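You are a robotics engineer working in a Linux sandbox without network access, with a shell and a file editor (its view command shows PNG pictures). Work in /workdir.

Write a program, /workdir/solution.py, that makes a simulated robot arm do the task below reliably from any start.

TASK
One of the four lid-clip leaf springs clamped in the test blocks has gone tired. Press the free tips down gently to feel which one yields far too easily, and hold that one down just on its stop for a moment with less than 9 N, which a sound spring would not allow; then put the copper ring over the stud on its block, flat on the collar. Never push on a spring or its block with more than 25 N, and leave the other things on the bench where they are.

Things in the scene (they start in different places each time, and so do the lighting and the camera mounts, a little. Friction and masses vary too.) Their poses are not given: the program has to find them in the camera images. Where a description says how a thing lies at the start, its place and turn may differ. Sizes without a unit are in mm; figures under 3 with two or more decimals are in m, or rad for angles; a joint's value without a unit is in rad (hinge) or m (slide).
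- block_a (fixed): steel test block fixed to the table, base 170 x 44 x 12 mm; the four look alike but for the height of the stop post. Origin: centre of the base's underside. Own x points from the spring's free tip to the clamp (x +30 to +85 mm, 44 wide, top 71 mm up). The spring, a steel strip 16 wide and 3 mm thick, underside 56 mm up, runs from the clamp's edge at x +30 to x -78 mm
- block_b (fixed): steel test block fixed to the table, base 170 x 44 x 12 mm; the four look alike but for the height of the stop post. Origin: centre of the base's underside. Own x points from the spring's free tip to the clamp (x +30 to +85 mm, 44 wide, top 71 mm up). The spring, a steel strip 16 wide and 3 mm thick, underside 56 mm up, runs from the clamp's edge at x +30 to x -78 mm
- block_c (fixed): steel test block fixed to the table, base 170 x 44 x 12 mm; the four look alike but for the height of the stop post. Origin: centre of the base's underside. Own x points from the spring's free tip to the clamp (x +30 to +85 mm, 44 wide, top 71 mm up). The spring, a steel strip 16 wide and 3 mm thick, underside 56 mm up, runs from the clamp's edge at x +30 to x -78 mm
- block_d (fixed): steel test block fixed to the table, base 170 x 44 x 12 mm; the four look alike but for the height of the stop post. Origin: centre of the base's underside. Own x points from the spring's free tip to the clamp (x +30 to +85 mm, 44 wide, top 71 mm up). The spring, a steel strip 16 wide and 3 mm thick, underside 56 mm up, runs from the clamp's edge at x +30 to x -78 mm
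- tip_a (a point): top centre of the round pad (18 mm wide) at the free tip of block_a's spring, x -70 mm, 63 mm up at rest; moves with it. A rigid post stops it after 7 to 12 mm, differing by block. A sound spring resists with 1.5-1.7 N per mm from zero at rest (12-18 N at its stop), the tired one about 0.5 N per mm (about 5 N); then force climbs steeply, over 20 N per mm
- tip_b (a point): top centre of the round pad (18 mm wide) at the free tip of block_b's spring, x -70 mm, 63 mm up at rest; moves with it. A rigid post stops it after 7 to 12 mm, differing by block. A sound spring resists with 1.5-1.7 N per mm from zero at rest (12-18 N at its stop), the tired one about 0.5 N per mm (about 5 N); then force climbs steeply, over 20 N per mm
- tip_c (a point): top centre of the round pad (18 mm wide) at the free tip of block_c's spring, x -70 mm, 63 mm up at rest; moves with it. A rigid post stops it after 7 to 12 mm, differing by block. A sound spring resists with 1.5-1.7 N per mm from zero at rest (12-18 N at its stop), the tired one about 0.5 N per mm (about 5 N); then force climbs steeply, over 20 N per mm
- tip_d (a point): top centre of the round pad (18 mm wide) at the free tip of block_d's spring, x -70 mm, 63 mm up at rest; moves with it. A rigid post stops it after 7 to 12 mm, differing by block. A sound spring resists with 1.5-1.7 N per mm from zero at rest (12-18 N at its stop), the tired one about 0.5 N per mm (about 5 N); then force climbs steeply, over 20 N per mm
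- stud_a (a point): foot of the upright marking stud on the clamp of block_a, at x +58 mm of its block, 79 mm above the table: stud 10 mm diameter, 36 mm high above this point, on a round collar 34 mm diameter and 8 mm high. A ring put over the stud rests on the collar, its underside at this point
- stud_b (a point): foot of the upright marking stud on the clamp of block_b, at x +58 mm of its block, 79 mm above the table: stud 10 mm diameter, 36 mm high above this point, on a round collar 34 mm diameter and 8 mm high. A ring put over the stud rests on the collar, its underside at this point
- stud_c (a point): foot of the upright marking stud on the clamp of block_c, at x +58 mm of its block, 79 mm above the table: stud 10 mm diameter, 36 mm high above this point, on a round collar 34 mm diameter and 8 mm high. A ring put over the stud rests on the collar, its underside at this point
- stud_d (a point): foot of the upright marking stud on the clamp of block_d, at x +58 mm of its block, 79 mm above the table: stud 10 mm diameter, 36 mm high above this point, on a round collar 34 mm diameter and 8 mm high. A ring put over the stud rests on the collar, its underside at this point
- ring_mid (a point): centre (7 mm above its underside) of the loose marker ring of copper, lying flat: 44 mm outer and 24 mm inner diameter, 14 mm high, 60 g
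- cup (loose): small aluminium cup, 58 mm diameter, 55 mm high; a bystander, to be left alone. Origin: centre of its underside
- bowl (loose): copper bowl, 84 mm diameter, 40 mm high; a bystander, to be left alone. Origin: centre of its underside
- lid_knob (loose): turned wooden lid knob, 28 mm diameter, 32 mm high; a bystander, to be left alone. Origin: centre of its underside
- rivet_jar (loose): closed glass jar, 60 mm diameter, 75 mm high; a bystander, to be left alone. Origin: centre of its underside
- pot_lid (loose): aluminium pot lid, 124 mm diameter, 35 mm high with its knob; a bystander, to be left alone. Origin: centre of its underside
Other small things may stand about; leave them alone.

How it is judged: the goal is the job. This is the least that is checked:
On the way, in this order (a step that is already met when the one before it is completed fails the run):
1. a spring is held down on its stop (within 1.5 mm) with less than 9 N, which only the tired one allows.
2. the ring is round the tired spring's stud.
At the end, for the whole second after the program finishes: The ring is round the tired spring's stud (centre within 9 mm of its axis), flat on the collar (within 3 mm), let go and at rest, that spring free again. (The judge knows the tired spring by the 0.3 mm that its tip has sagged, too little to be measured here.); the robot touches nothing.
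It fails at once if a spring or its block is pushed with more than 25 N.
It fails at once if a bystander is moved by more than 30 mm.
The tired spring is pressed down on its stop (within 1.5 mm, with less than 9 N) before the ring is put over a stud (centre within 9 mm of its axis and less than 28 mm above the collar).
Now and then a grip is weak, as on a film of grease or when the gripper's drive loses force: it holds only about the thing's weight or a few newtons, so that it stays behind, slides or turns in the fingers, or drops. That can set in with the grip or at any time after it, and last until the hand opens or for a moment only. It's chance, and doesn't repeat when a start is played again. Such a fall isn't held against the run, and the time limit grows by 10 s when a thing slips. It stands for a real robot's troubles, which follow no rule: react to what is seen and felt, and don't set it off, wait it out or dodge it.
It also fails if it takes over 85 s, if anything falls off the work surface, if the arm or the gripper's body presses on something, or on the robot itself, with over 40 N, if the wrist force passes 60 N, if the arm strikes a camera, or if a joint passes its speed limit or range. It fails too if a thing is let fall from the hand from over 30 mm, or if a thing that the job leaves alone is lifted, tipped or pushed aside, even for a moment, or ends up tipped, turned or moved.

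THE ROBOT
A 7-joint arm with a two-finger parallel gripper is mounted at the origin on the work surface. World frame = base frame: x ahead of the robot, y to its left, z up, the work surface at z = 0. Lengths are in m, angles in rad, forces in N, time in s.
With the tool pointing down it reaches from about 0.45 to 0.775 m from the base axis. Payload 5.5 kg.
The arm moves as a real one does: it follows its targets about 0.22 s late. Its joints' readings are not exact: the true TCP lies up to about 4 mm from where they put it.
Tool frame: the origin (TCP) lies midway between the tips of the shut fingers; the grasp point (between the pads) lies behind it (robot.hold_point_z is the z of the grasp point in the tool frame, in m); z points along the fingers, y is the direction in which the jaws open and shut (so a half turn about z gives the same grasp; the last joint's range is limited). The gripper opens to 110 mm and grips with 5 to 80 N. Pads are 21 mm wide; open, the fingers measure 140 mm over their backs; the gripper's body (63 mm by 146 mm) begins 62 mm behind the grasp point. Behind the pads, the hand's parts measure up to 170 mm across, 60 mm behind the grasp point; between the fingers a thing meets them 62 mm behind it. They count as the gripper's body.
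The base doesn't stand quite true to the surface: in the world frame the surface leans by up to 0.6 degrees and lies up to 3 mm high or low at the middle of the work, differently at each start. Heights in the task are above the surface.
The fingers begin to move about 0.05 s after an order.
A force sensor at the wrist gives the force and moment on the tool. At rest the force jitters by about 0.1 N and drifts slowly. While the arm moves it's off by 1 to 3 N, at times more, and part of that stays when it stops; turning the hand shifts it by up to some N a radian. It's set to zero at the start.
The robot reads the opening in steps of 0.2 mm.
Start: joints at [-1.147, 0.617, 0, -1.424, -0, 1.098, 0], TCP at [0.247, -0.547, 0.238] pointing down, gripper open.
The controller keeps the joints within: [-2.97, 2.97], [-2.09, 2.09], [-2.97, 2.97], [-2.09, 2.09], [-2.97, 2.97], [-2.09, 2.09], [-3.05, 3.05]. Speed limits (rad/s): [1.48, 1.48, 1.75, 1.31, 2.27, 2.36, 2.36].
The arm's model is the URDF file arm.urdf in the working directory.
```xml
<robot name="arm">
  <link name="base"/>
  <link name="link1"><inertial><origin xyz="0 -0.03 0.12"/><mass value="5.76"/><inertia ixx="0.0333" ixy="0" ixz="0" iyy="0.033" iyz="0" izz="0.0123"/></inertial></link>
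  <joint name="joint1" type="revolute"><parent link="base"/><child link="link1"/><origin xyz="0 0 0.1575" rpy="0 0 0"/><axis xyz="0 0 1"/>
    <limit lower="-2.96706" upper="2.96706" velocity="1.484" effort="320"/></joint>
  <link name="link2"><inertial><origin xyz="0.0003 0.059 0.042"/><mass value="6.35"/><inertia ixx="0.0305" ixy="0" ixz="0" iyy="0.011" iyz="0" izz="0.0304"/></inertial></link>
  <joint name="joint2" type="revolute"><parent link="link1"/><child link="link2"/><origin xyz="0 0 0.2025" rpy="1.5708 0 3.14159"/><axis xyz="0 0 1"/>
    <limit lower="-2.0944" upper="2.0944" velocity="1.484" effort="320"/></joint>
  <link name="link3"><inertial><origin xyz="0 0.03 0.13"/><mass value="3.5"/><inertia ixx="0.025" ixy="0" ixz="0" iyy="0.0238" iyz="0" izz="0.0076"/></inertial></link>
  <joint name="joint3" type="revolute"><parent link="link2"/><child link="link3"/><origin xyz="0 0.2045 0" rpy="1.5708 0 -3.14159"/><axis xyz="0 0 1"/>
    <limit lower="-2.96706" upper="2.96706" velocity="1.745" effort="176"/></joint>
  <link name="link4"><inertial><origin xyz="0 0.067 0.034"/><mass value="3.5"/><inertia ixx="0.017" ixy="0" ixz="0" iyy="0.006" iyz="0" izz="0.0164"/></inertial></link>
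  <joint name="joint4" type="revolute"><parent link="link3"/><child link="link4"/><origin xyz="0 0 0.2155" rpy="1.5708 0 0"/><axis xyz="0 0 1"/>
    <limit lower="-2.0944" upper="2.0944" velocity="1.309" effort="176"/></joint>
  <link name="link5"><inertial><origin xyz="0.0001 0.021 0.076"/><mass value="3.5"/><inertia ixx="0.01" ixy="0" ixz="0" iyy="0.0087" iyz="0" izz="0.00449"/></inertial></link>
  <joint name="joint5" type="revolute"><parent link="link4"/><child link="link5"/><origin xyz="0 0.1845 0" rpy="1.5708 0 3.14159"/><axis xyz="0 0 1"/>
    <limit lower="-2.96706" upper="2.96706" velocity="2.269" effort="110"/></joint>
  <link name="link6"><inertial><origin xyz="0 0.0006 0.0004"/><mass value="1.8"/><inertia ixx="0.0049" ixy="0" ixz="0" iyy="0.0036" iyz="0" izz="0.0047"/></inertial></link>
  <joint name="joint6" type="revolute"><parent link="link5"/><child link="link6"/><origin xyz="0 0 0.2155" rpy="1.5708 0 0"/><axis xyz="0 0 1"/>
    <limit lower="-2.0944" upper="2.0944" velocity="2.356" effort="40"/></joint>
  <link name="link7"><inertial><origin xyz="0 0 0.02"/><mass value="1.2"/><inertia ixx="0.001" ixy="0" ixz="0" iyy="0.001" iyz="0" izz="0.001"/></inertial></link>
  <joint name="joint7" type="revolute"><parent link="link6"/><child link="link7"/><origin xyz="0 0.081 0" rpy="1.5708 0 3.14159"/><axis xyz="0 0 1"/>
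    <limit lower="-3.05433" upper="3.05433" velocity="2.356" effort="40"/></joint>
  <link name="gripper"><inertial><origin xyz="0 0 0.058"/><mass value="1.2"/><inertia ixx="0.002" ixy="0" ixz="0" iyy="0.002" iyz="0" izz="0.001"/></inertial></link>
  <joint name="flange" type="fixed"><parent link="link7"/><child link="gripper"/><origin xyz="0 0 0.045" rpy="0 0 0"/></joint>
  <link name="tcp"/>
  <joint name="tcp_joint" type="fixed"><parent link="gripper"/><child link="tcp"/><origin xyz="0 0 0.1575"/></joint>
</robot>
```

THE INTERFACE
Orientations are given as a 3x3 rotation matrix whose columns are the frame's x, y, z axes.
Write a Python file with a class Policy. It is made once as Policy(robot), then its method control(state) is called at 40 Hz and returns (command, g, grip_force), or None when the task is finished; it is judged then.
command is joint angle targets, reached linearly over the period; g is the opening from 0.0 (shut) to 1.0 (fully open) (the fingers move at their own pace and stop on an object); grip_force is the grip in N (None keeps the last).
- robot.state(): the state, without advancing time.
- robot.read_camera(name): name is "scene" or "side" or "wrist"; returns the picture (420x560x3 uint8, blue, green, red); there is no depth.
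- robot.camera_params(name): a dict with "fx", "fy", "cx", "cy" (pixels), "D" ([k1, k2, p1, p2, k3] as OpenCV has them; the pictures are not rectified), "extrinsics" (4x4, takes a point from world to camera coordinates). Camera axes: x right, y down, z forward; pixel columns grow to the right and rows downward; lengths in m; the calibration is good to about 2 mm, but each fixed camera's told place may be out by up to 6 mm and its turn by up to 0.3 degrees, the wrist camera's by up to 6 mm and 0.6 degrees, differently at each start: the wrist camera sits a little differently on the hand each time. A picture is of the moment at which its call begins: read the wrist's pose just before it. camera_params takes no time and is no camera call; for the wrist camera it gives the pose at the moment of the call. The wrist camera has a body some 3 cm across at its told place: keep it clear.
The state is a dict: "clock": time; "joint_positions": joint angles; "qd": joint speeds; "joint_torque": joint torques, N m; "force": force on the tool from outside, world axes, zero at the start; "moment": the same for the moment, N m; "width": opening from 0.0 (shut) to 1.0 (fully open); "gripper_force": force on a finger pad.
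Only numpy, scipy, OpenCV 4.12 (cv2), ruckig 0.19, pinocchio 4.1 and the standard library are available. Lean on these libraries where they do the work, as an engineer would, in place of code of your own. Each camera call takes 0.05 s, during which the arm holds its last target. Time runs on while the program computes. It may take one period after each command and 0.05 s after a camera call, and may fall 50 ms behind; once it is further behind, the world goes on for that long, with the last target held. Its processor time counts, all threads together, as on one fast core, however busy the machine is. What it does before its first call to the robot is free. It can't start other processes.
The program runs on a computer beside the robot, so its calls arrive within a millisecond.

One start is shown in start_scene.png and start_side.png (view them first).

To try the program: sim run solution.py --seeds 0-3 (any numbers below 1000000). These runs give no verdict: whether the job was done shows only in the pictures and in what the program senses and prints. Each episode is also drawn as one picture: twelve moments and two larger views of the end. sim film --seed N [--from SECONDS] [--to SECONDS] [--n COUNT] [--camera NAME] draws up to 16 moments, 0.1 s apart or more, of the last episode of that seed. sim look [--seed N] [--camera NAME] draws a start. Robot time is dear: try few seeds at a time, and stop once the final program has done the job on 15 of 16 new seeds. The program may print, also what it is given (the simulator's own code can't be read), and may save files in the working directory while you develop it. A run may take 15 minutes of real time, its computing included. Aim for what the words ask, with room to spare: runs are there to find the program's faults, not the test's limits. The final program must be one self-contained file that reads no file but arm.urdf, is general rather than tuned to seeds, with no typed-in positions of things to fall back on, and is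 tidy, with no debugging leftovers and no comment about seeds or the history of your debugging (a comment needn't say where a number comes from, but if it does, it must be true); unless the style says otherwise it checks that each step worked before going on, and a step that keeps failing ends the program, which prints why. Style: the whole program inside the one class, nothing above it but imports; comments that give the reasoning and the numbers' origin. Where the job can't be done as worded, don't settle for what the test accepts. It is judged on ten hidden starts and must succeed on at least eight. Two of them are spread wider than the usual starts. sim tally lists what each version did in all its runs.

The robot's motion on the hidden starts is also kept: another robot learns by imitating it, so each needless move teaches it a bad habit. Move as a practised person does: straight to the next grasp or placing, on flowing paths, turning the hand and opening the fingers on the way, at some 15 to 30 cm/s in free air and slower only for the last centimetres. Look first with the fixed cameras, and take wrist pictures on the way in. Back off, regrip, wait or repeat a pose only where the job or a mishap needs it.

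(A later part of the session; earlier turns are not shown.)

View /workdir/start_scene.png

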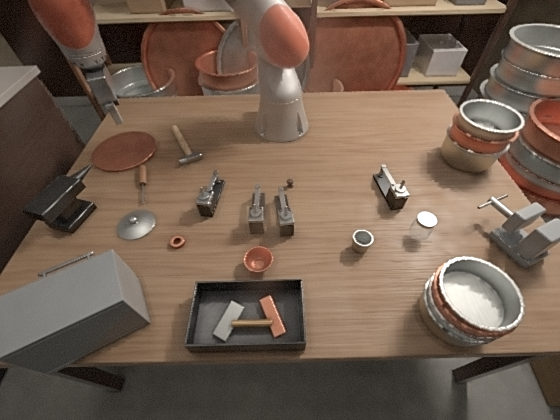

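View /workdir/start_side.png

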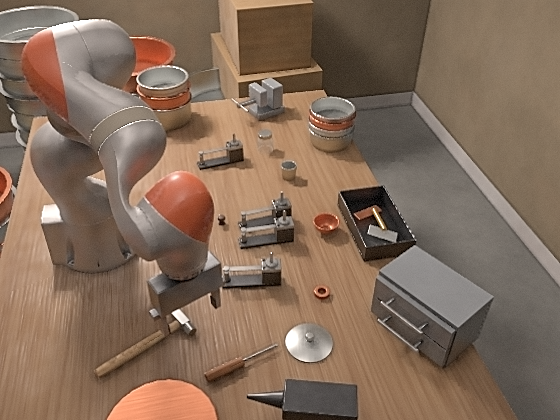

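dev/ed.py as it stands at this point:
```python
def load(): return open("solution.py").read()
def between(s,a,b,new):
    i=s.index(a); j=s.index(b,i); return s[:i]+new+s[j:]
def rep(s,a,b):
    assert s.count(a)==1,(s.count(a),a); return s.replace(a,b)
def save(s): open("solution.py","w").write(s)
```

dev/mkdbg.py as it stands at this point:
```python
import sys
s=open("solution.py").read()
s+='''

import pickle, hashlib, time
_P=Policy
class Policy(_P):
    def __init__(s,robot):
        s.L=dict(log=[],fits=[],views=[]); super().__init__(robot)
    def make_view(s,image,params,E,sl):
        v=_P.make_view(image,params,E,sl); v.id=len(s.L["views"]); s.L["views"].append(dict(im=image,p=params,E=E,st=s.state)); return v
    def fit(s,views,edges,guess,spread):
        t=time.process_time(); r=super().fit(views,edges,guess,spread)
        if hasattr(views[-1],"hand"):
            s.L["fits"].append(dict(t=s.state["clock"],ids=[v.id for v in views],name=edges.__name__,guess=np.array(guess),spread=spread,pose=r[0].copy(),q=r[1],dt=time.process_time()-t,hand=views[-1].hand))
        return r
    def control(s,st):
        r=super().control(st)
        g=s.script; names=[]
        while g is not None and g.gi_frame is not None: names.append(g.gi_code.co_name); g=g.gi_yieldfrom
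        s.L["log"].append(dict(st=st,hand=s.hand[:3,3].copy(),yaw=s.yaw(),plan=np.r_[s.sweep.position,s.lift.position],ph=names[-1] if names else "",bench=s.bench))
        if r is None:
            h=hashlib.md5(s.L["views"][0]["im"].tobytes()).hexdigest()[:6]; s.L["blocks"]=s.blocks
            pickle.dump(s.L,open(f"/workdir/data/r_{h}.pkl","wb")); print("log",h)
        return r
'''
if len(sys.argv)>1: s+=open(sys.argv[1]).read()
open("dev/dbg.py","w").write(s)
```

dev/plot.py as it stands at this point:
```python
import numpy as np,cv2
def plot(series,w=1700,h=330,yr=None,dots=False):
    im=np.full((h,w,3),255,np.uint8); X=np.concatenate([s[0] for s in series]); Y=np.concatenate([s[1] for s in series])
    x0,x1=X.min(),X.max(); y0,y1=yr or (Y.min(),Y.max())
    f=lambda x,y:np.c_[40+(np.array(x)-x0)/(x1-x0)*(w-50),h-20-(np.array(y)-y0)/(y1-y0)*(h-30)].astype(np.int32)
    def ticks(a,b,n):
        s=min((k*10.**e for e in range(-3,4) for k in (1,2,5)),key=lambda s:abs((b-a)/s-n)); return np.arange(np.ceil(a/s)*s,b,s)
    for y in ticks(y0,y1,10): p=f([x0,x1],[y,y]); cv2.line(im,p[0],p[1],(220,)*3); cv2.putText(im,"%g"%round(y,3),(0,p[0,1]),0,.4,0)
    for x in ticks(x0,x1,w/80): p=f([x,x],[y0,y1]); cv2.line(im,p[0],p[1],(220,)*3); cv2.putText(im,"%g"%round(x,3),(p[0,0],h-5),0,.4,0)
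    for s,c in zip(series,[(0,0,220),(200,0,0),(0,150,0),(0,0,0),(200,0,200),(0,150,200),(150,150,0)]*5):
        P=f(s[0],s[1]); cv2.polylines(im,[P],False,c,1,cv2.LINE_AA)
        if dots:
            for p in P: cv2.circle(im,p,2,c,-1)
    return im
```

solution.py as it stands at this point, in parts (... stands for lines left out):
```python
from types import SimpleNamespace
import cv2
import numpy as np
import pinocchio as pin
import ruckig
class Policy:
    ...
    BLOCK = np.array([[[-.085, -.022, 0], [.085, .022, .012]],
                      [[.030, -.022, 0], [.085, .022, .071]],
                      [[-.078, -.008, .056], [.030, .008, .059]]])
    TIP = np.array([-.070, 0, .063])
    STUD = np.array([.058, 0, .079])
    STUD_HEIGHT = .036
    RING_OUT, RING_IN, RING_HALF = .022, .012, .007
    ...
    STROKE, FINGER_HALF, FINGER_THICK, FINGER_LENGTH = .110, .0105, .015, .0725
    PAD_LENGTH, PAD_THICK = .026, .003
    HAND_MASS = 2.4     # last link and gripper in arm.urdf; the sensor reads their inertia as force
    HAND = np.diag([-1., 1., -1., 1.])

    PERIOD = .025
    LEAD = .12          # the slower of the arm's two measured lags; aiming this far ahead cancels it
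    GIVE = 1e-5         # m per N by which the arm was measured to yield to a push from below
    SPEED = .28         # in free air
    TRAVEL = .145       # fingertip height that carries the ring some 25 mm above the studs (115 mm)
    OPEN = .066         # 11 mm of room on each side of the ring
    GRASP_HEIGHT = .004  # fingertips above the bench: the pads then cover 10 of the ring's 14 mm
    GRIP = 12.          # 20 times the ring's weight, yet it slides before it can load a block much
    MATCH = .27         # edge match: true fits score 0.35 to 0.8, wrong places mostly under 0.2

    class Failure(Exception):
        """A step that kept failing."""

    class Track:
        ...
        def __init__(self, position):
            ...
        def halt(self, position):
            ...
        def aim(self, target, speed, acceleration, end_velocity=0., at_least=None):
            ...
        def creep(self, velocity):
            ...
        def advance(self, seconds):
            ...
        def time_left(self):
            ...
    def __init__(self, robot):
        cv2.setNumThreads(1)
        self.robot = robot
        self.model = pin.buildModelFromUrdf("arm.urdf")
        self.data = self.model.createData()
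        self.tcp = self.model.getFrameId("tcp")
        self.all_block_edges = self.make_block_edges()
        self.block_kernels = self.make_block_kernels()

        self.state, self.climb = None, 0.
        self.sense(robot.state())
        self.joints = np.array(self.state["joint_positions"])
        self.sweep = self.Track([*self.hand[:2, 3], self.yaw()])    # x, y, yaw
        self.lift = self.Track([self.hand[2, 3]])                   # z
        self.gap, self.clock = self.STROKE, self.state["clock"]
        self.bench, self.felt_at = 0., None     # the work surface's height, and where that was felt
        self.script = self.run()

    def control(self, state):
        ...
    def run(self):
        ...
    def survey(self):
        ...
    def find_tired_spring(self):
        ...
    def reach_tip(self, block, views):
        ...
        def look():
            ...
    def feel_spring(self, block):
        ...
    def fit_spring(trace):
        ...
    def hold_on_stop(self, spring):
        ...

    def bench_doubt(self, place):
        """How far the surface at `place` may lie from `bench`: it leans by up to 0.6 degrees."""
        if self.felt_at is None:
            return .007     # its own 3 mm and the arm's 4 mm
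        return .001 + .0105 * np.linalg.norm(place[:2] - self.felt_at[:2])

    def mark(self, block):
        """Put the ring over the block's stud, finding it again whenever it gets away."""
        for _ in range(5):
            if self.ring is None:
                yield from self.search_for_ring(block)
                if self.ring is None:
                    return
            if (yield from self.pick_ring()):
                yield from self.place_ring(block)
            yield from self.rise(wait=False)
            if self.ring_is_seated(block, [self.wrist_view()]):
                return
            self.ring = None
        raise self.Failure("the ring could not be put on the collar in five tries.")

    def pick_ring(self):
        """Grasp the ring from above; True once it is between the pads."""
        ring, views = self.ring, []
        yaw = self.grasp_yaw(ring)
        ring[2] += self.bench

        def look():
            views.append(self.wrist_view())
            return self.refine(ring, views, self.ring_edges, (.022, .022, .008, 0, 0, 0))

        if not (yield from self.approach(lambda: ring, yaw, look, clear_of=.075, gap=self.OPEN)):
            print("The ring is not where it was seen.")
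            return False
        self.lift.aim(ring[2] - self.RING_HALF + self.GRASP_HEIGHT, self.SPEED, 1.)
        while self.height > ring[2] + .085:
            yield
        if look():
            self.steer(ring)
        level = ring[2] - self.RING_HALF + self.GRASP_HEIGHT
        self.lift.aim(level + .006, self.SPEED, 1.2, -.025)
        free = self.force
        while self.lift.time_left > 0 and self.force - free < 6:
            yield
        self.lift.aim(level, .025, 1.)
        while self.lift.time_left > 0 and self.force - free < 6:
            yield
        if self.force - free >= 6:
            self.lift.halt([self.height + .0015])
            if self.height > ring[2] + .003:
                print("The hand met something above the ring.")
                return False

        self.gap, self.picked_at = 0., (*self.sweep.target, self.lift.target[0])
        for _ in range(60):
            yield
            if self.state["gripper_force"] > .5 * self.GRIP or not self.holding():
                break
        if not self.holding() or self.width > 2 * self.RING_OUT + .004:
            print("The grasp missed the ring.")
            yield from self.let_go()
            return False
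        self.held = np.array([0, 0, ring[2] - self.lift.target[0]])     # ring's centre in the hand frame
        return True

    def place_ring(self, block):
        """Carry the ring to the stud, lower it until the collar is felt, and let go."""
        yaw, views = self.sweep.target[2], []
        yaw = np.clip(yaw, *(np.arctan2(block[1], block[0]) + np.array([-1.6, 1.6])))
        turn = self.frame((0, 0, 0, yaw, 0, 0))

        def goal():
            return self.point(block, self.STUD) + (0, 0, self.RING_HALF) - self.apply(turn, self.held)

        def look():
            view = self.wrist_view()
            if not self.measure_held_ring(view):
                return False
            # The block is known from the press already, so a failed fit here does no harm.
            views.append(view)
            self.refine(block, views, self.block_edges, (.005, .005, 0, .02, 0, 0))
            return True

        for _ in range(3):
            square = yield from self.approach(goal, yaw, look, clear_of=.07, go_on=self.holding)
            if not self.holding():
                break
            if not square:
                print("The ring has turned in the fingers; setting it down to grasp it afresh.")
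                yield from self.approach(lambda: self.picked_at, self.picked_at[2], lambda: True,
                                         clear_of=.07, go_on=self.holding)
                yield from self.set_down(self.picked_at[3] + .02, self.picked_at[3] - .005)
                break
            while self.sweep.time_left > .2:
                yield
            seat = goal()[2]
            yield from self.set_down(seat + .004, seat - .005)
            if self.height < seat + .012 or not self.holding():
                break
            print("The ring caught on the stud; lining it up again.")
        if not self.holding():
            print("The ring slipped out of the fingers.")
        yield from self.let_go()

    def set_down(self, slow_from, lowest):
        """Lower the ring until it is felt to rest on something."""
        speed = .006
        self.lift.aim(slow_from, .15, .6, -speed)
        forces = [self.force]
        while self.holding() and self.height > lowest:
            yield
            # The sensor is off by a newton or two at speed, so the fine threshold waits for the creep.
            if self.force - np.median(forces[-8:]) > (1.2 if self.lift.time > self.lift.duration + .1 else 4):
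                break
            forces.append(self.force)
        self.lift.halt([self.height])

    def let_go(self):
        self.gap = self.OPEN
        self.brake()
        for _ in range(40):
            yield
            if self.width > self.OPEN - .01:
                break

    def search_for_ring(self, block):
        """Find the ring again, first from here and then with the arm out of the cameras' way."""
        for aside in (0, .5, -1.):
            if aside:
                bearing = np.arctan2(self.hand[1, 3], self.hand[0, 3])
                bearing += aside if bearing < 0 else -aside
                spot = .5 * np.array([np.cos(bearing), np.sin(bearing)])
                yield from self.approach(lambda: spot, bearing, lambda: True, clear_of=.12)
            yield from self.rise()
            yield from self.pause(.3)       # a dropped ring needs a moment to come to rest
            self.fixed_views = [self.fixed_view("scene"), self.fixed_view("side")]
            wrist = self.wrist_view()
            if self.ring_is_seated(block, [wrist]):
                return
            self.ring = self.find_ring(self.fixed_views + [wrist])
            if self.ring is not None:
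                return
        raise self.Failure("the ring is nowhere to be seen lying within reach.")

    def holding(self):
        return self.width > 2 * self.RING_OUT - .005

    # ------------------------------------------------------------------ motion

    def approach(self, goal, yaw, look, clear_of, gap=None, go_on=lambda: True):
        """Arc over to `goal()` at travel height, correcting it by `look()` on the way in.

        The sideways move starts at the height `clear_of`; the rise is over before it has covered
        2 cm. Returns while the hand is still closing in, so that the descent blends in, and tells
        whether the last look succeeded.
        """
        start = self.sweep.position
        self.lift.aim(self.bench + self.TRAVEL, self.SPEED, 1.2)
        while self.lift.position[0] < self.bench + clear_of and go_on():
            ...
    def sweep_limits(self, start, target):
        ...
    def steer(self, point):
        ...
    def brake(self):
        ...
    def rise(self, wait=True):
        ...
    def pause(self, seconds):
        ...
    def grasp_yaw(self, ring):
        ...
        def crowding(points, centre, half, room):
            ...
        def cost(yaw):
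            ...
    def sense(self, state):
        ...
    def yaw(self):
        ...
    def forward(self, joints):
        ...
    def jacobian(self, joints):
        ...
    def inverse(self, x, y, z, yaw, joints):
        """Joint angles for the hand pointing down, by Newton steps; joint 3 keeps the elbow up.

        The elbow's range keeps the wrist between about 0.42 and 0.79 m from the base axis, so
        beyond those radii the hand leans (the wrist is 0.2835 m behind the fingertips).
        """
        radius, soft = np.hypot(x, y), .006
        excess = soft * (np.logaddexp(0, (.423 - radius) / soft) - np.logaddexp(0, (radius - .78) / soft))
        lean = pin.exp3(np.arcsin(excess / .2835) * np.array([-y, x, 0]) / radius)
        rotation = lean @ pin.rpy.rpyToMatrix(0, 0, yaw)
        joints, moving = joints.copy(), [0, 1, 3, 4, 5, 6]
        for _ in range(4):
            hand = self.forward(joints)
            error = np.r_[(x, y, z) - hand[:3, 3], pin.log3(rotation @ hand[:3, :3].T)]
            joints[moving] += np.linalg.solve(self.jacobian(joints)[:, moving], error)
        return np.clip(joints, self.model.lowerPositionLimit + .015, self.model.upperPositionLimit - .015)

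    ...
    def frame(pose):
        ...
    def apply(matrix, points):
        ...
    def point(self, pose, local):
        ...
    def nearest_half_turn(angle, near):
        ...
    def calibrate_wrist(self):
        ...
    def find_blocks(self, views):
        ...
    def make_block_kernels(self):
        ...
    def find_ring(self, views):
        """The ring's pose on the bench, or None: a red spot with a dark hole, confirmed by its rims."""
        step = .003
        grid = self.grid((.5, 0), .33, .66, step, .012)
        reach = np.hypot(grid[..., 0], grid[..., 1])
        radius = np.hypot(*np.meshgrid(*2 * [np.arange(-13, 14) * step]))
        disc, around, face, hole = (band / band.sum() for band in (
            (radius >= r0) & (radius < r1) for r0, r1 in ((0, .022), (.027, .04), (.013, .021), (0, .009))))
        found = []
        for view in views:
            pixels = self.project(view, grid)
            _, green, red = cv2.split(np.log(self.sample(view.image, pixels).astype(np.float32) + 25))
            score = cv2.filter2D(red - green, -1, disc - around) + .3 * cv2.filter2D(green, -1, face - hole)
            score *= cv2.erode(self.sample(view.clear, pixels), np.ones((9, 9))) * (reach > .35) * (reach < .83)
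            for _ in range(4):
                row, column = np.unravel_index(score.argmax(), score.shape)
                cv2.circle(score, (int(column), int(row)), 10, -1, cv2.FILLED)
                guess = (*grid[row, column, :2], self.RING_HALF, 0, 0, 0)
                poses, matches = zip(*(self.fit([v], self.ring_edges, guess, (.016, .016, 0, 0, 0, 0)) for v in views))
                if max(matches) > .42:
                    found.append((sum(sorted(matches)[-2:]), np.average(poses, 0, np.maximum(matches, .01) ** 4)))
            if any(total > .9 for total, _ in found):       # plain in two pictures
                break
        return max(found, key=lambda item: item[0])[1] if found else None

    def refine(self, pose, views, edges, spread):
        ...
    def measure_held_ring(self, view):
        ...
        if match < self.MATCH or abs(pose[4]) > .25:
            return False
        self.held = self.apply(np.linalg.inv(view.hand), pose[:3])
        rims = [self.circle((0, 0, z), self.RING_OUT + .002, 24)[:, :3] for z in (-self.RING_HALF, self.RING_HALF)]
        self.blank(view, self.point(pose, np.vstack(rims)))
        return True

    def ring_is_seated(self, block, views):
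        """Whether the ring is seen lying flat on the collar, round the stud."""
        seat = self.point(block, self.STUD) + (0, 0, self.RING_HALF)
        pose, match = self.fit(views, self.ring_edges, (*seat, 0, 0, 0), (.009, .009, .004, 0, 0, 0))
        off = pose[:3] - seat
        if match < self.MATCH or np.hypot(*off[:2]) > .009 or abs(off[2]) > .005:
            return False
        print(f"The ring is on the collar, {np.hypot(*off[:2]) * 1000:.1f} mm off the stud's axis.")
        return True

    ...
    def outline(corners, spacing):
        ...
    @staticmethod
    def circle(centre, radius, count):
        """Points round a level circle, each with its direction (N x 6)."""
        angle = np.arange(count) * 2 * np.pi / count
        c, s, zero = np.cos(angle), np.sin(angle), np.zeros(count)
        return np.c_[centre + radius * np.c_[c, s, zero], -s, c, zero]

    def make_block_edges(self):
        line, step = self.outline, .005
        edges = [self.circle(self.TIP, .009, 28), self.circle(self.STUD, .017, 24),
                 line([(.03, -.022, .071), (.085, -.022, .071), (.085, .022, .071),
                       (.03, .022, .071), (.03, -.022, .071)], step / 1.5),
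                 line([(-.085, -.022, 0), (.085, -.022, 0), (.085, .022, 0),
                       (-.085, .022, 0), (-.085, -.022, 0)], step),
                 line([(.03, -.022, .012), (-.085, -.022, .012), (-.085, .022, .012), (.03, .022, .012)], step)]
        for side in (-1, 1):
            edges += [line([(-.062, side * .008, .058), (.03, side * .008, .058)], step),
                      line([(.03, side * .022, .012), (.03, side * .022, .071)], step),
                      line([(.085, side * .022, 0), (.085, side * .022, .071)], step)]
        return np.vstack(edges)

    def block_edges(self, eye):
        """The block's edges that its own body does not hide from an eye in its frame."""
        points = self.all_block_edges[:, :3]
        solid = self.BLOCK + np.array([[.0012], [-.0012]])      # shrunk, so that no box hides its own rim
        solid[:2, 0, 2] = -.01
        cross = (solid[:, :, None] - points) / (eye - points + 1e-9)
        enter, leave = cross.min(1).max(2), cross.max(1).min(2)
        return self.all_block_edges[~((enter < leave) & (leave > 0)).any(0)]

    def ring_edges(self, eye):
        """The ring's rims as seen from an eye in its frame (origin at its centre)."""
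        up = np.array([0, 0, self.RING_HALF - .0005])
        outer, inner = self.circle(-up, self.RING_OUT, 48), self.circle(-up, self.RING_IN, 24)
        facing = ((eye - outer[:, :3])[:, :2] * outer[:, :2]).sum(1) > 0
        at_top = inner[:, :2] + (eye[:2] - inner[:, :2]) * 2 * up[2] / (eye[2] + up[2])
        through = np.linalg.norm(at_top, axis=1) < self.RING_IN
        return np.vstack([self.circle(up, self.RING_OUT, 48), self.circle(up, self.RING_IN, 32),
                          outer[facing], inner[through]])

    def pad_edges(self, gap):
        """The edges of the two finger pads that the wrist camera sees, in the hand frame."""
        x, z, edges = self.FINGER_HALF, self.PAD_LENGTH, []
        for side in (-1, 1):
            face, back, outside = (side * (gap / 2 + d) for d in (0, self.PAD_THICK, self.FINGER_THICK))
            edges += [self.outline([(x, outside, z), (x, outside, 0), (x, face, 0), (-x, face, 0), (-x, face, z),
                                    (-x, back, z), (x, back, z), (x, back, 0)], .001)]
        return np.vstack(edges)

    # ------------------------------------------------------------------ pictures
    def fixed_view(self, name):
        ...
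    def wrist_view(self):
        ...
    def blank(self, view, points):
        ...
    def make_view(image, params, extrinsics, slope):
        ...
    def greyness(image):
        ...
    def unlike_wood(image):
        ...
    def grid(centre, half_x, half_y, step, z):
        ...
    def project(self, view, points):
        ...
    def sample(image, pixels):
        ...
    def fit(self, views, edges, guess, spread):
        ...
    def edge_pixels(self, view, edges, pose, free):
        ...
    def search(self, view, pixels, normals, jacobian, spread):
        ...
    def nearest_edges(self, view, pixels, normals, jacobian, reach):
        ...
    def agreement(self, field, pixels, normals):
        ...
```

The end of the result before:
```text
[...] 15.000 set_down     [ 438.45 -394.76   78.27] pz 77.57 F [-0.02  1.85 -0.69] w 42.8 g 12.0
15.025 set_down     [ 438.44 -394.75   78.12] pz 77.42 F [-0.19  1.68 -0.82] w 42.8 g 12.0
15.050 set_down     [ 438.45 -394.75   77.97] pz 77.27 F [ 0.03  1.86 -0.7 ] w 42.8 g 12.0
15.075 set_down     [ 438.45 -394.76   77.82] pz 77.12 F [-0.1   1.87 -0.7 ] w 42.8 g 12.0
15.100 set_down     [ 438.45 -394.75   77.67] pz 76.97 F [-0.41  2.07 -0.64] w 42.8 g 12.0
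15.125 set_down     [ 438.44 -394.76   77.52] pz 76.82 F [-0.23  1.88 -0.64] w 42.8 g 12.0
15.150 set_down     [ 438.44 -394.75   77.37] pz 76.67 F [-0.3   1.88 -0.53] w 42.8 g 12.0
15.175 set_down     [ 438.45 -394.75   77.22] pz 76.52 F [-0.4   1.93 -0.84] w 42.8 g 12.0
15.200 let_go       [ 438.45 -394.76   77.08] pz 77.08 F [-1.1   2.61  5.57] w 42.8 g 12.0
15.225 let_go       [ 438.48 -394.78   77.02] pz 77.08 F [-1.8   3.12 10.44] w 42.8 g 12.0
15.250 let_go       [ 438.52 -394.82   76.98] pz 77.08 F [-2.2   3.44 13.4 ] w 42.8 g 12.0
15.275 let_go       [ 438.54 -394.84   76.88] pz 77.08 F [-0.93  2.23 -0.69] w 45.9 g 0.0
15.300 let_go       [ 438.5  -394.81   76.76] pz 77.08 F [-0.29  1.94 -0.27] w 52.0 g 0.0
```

```bash
cd /workdir; cat > dev/e3.py <<'E'
from ed import *
s=load()
s=between(s,"    def make_block_edges","    def block_edges",'''    def make_block_edges(self):
        """Points on the block's edges, with their directions.

        Rounded edges show 0.4 to 0.7 mm inside the stated sizes; with these insets the heights
        that the fit gives agree with those felt.
        """
        line, step = self.outline, .005
        end, front, half, strip = .085 - .0007, .030 + .0007, .022 - .0007, .008 - .0004
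        edges = [self.circle(self.TIP, .009 - .0004, 28), self.circle(self.STUD, .017 - .0007, 24),
                 line([(front, -half, .071), (end, -half, .071), (end, half, .071),
                       (front, half, .071), (front, -half, .071)], step / 1.5),
                 line([(-end, -half, 0), (end, -half, 0), (end, half, 0), (-end, half, 0), (-end, -half, 0)], step),
                 line([(front, -half, .012), (-end, -half, .012), (-end, half, .012), (front, half, .012)], step)]
        for side in (-1, 1):
            edges += [line([(-.062, side * strip, .058), (front, side * strip, .058)], step),
                      line([(front, side * half, .012), (front, side * half, .071)], step),
                      line([(end, side * half, 0), (end, side * half, .071)], step)]
        return np.vstack(edges)

''')
s=between(s,"    def ring_edges","    def pad_edges",'''    def ring_edges(self, eye):
        """The ring's rims as seen from an eye in its frame (origin at its centre).

        It is faceted and rounded: in wrist pictures its top face is 1 mm smaller in radius than
        stated, and its foot 0.4 mm.
        """
        top, foot = np.array([0, 0, self.RING_HALF]), np.array([0, 0, -.9 * self.RING_HALF])
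        outer, inner = self.circle(foot, self.RING_OUT - .0004, 48), self.circle(foot, self.RING_IN, 24)
        facing = ((eye - outer[:, :3])[:, :2] * outer[:, :2]).sum(1) > 0
        at_top = inner[:, :2] + (eye[:2] - inner[:, :2]) * (top - foot)[2] / (eye - foot)[2]
        through = np.linalg.norm(at_top, axis=1) < self.RING_IN
        return np.vstack([self.circle(top, self.RING_OUT - .001, 48), self.circle(top, self.RING_IN, 32),
                          outer[facing], inner[through]])

''')
s=rep(s,"self.BLOCK + np.array([[.0012], [-.0012]])","self.BLOCK + np.array([[.0014], [-.0014]])")
s=between(s,"    def mark(","    def holding",'''    def mark(self, block):
        """Put the ring over the block's stud, finding it again whenever it gets away."""
        for _ in range(5):
            if self.ring is None:
                yield from self.search_for_ring(block)
                if self.ring is None:
                    return
            if (yield from self.pick_ring()):
                yield from self.place_ring(block)
                yield from self.rise(wait=False)
                if self.ring_is_seated(block, self.wrist_view()):
                    return
            self.ring = None
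        raise self.Failure("the ring could not be put on the collar in five tries.")

    def pick_ring(self):
        """Grasp the ring from above; True once it is between the pads."""
        ring, views = self.ring, []
        ring[2] = self.bench + self.RING_HALF

        def look():
            views.append(self.wrist_view())
            return self.refine(ring, views, self.ring_edges, (.022, .022, .008, 0, 0, 0))

        def level():
            # The ring may lie on top of something, but not lower than the bench can be.
            underside = max(ring[2] - self.RING_HALF, self.bench - self.bench_doubt(ring))
            return underside + self.GRASP_HEIGHT

        if not (yield from self.approach(lambda: ring, self.grasp_yaw(ring), look, clear_of=.075, gap=self.OPEN)):
            print("The ring is not where it was seen.")
            self.ruled_out.append(ring[:2])
            return False
        self.lift.aim(level(), self.SPEED, 1.)
        while self.height > ring[2] + .09:
            yield
        if look():      # a last picture from half way down
            self.steer(ring)
        free = self.force
        self.lift.aim(level() + .004, self.SPEED, 1.2, -.025)
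        while self.lift.time_left > 0 and self.force - free < 6:
            yield
        self.lift.aim(level(), .03, 1.)
        while self.height > level() + .001 and self.force - free < 6:
            yield
        if self.force - free >= 6:
            self.lift.halt([self.height + .002])
            if self.height > ring[2] + .003:
                print("The hand met something above the ring.")
                return False
            yield from self.pause(.2)

        self.gap, self.picked_at = 0., np.r_[self.sweep.target, self.lift.target]
        yield from self.pause(.15)
        before = np.inf
        while before - self.width > .0003:      # until the fingers stall
            before = self.width
            yield
        if not self.holding() or self.width > 2 * self.RING_OUT + .004:
            print("The grasp missed the ring.")
            yield from self.let_go()
            return False
        self.held = np.array([0, 0, ring[2] - self.height])     # the ring's centre in the hand frame
        return True

    def place_ring(self, block):
        """Carry the ring to the stud, lower it until the collar is felt, and let go."""
        # Any turn of the hand will do, so keep it unless that winds the wrist far round.
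        bearing, views = np.arctan2(block[1], block[0]), []
        yaw = np.clip(self.sweep.target[2], bearing - 1.9, bearing + 1.9)

        def goal():
            return self.point(block, self.STUD) + (0, 0, self.RING_HALF) - self.point((0, 0, 0, yaw, 0, 0), self.held)

        def look():
            view = self.wrist_view()
            if not self.measure_held_ring(view):
                return False
            # The block is known from the press already, so a failed fit here does no harm.
            views.append(view)
            self.refine(block, views, self.block_edges, (.005, .005, 0, .02, 0, 0))
            return True

        for _ in range(3):
            square = yield from self.approach(goal, yaw, look, clear_of=.07, go_on=self.holding)
            if not square:
                break
            while self.sweep.time_left > .2:    # the ring reaches the stud's top 0.35 s into the descent
                yield
            seat = goal()[2]
            yield from self.set_down(seat + .003, seat - .007)
            if self.height < seat + .012 or not self.holding():
                break
            print("The ring caught on the stud; lining it up again.")
        else:
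            square = False
        if self.holding() and not square:
            print("The ring does not sit well in the fingers; setting it down to grasp it afresh.")
            x, y, old_yaw, z = self.picked_at
            yield from self.approach(lambda: (x, y), old_yaw, lambda: True, clear_of=.12, go_on=self.holding)
            yield from self.set_down(z + .018, z - .002, speed=.01)
        if not self.holding():
            print("The ring slipped out of the fingers.")
        yield from self.let_go()

    def set_down(self, slow_from, lowest, speed=.005):
        """Lower the ring until it is felt to rest on something."""
        self.lift.aim(slow_from, .15, .6, -speed)
        forces = [self.force]
        while self.holding() and self.height > lowest:
            yield
            # The sensor is off by a newton or two at speed, so the fine threshold waits for the creep.
            if self.force - np.median(forces[-8:]) > (1.2 if self.lift.time > self.lift.duration + .1 else 4):
                break
            forces.append(self.force)
        self.lift.halt([self.height + .0003])       # makes up for the arm's running on

    def let_go(self):
        self.gap = self.OPEN
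        self.brake()
        for _ in range(40):
            yield
            if self.width > self.OPEN - .01:
                break

    def search_for_ring(self, block):
        """Find the ring again, first from here and then with the arm swung out of the cameras' way.

        Leaves `ring` None if it turns out to be on the collar.
        """
        bearing = np.arctan2(self.hand[1, 3], self.hand[0, 3])
        for aside in (0, .5, -.5):
            if aside:
                turn = bearing + aside
                spot = .5 * np.array([np.cos(turn), np.sin(turn)])
                yield from self.approach(lambda: spot, turn, lambda: True, clear_of=.12)
            yield from self.rise()
            yield from self.pause(.3)       # a dropped ring needs a moment to come to rest
            self.fixed_views = [self.fixed_view("scene"), self.fixed_view("side")]
            wrist = self.wrist_view()
            if self.ring_is_seated(block, wrist):
                return
            self.ring = self.find_ring(self.fixed_views + [wrist])
            if self.ring is not None:
                return
        raise self.Failure("the ring is nowhere to be seen lying within reach.")

''')
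s=rep(s,"def ring_is_seated(self, block, views):","def ring_is_seated(self, block, view):")
s=rep(s,"self.fit(views, self.ring_edges, (*seat","self.fit([view], self.ring_edges, (*seat")
s=rep(s,"        self.script = self.run()","        self.ruled_out = []                     # places that looked like the ring only from afar\n        self.script = self.run()")
s=rep(s,'''            for _ in range(4):
                row, column''','''            for place in self.ruled_out:
                score[np.linalg.norm(grid[..., :2] - place, axis=2) < .02] = -1
            for _ in range(4):
                row, column''')
s=rep(s,"GRASP_HEIGHT = .004  # fingertips above the bench: the pads then cover 10 of the ring's 14 mm","GRASP_HEIGHT = .004     # fingertips above the bench: the pads then cover 10 of the ring's 14 mm")
save(s)
E
python3 dev/e3.py; python3 dev/mkdbg.py; sim run dev/dbg.py --seeds 1,3,5,7,9,10
```

```text
seed 1: ran (20.4 s, 0.75 s of it while the program computed)
  peaks (forces smoothed over 0.04 s; joint_speed as a share of its limit): {'wrist_N': 7.94, 'joint_speed': 0.5}
  printed:
    Spring at y = -0.24 m: 1.93 N/mm.
    Spring at y = -0.18 m: 1.85 N/mm.
    Spring at y = -0.02 m: 0.57 N/mm.
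    Held on its stop, 9.3 mm down, with 6.0 N.
    The ring is on the collar, 1.5 mm off the stud's axis.
    log b05ef2
seed 3: ran (18.52 s, 0.99 s of it while the program computed)
  peaks (forces smoothed over 0.04 s; joint_speed as a share of its limit): {'wrist_N': 7.1, 'joint_speed': 0.48}
  printed:
    Spring at y = -0.25 m: 0.54 N/mm.
    Held on its stop, 9.3 mm down, with 6.2 N.
    The ring is on the collar, 0.6 mm off the stud's axis.
    log e3344d
seed 5: ran (23.87 s, 0.8 s of it while the program computed)
  peaks (forces smoothed over 0.04 s; joint_speed as a share of its limit): {'wrist_N': 7.67, 'joint_speed': 0.64}
  printed:
    Spring at y = -0.27 m: 1.86 N/mm.
    Spring at y = -0.04 m: 1.74 N/mm.
    Spring at y = +0.17 m: 1.83 N/mm.
    Spring at y = +0.40 m: 0.56 N/mm.
    Held on its stop, 9.3 mm down, with 5.9 N.
    The ring is on the collar, 0.5 mm off the stud's axis.
    log 4cb50c
seed 7: ran (23.1 s, 0.75 s of it while the program computed)
  peaks (forces smoothed over 0.04 s; joint_speed as a share of its limit): {'wrist_N': 7.56, 'joint_speed': 0.55}
  printed:
    Spring at y = -0.38 m: 1.57 N/mm.
    Spring at y = -0.16 m: 1.81 N/mm.
    Spring at y = +0.04 m: 1.78 N/mm.
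    Spring at y = +0.37 m: 0.61 N/mm.
    Held on its stop, 9.1 mm down, with 6.1 N.
    The ring is on the collar, 0.5 mm off the stud's axis.
    log 70b7ba
seed 9: ran (17.52 s, 0.53 s of it while the program computed)
  peaks (forces smoothed over 0.04 s; joint_speed as a share of its limit): {'wrist_N': 7.59, 'joint_speed': 0.43}
  printed:
    Spring at y = -0.36 m: 0.71 N/mm.
    Held on its stop, 8.5 mm down, with 5.5 N.
    The ring is on the collar, 0.5 mm off the stud's axis.
    log 5526c8
seed 10: ran (26.52 s, 0.52 s of it while the program computed)
  peaks (forces smoothed over 0.04 s; joint_speed as a share of its limit): {'wrist_N': 7.57, 'joint_speed': 0.51}
  printed:
    Spring at y = -0.40 m: 1.73 N/mm.
    Spring at y = -0.08 m: 1.78 N/mm.
    Spring at y = +0.12 m: 1.74 N/mm.
    Spring at y = +0.27 m: 0.56 N/mm.
    Held on its stop, 8.9 mm down, with 6.3 N.
    The ring is on the collar, 0.9 mm off the stud's axis.
    log c8a8cc
seed 1 drawn, picture: /workdir/pics/film_29_1.png
seed 3 drawn, picture: /workdir/pics/film_29_3.png
seed 5 drawn, picture: /workdir/pics/film_29_5.png
seed 7 drawn, picture: /workdir/pics/film_29_7.png
seed 9 drawn, picture: /workdir/pics/film_29_9.png
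seed 10 drawn, picture: /workdir/pics/film_29_10.png
6 run
```

```bash
cd /workdir; cat > dev/f3.py <<'E'
import sys,pickle,numpy as np,cv2
sys.path.insert(0,"dev"); from plot import plot
ims=[]
for h in sys.argv[1:]:
    L=pickle.load(open(f"data/r_{h}.pkl","rb"))["log"]
    t=np.array([l["st"]["clock"] for l in L]); F=np.array([l["st"]["force"][2] for l in L]); p=np.array([l["hand"] for l in L]); g=np.array([l["st"]["gripper_force"] for l in L])
    v=np.linalg.norm(np.gradient(p,t,axis=0),axis=1); w=np.array([l["st"]["width"]*11 for l in L]); yaw=np.array([l["yaw"] for l in L])
    s=np.r_[0,np.cumsum(np.linalg.norm(np.diff(p[:,:2],axis=0),axis=1))]
    ims.append(np.hstack([plot([(t,F),(t,v*30),(t,p[:,2]*50),(t,w),(t,g/2),(t,yaw*2)],w=1300,yr=(-3,12)),plot([(s,p[:,2])],w=700,yr=(0,.25))]))
cv2.imwrite("pics/a.png",np.vstack(ims))
E
python3 dev/f3.py e3344d 4cb50c 70b7ba c8a8cc
```

View /workdir/pics/a.png

View /workdir/pics/film_29_5.png

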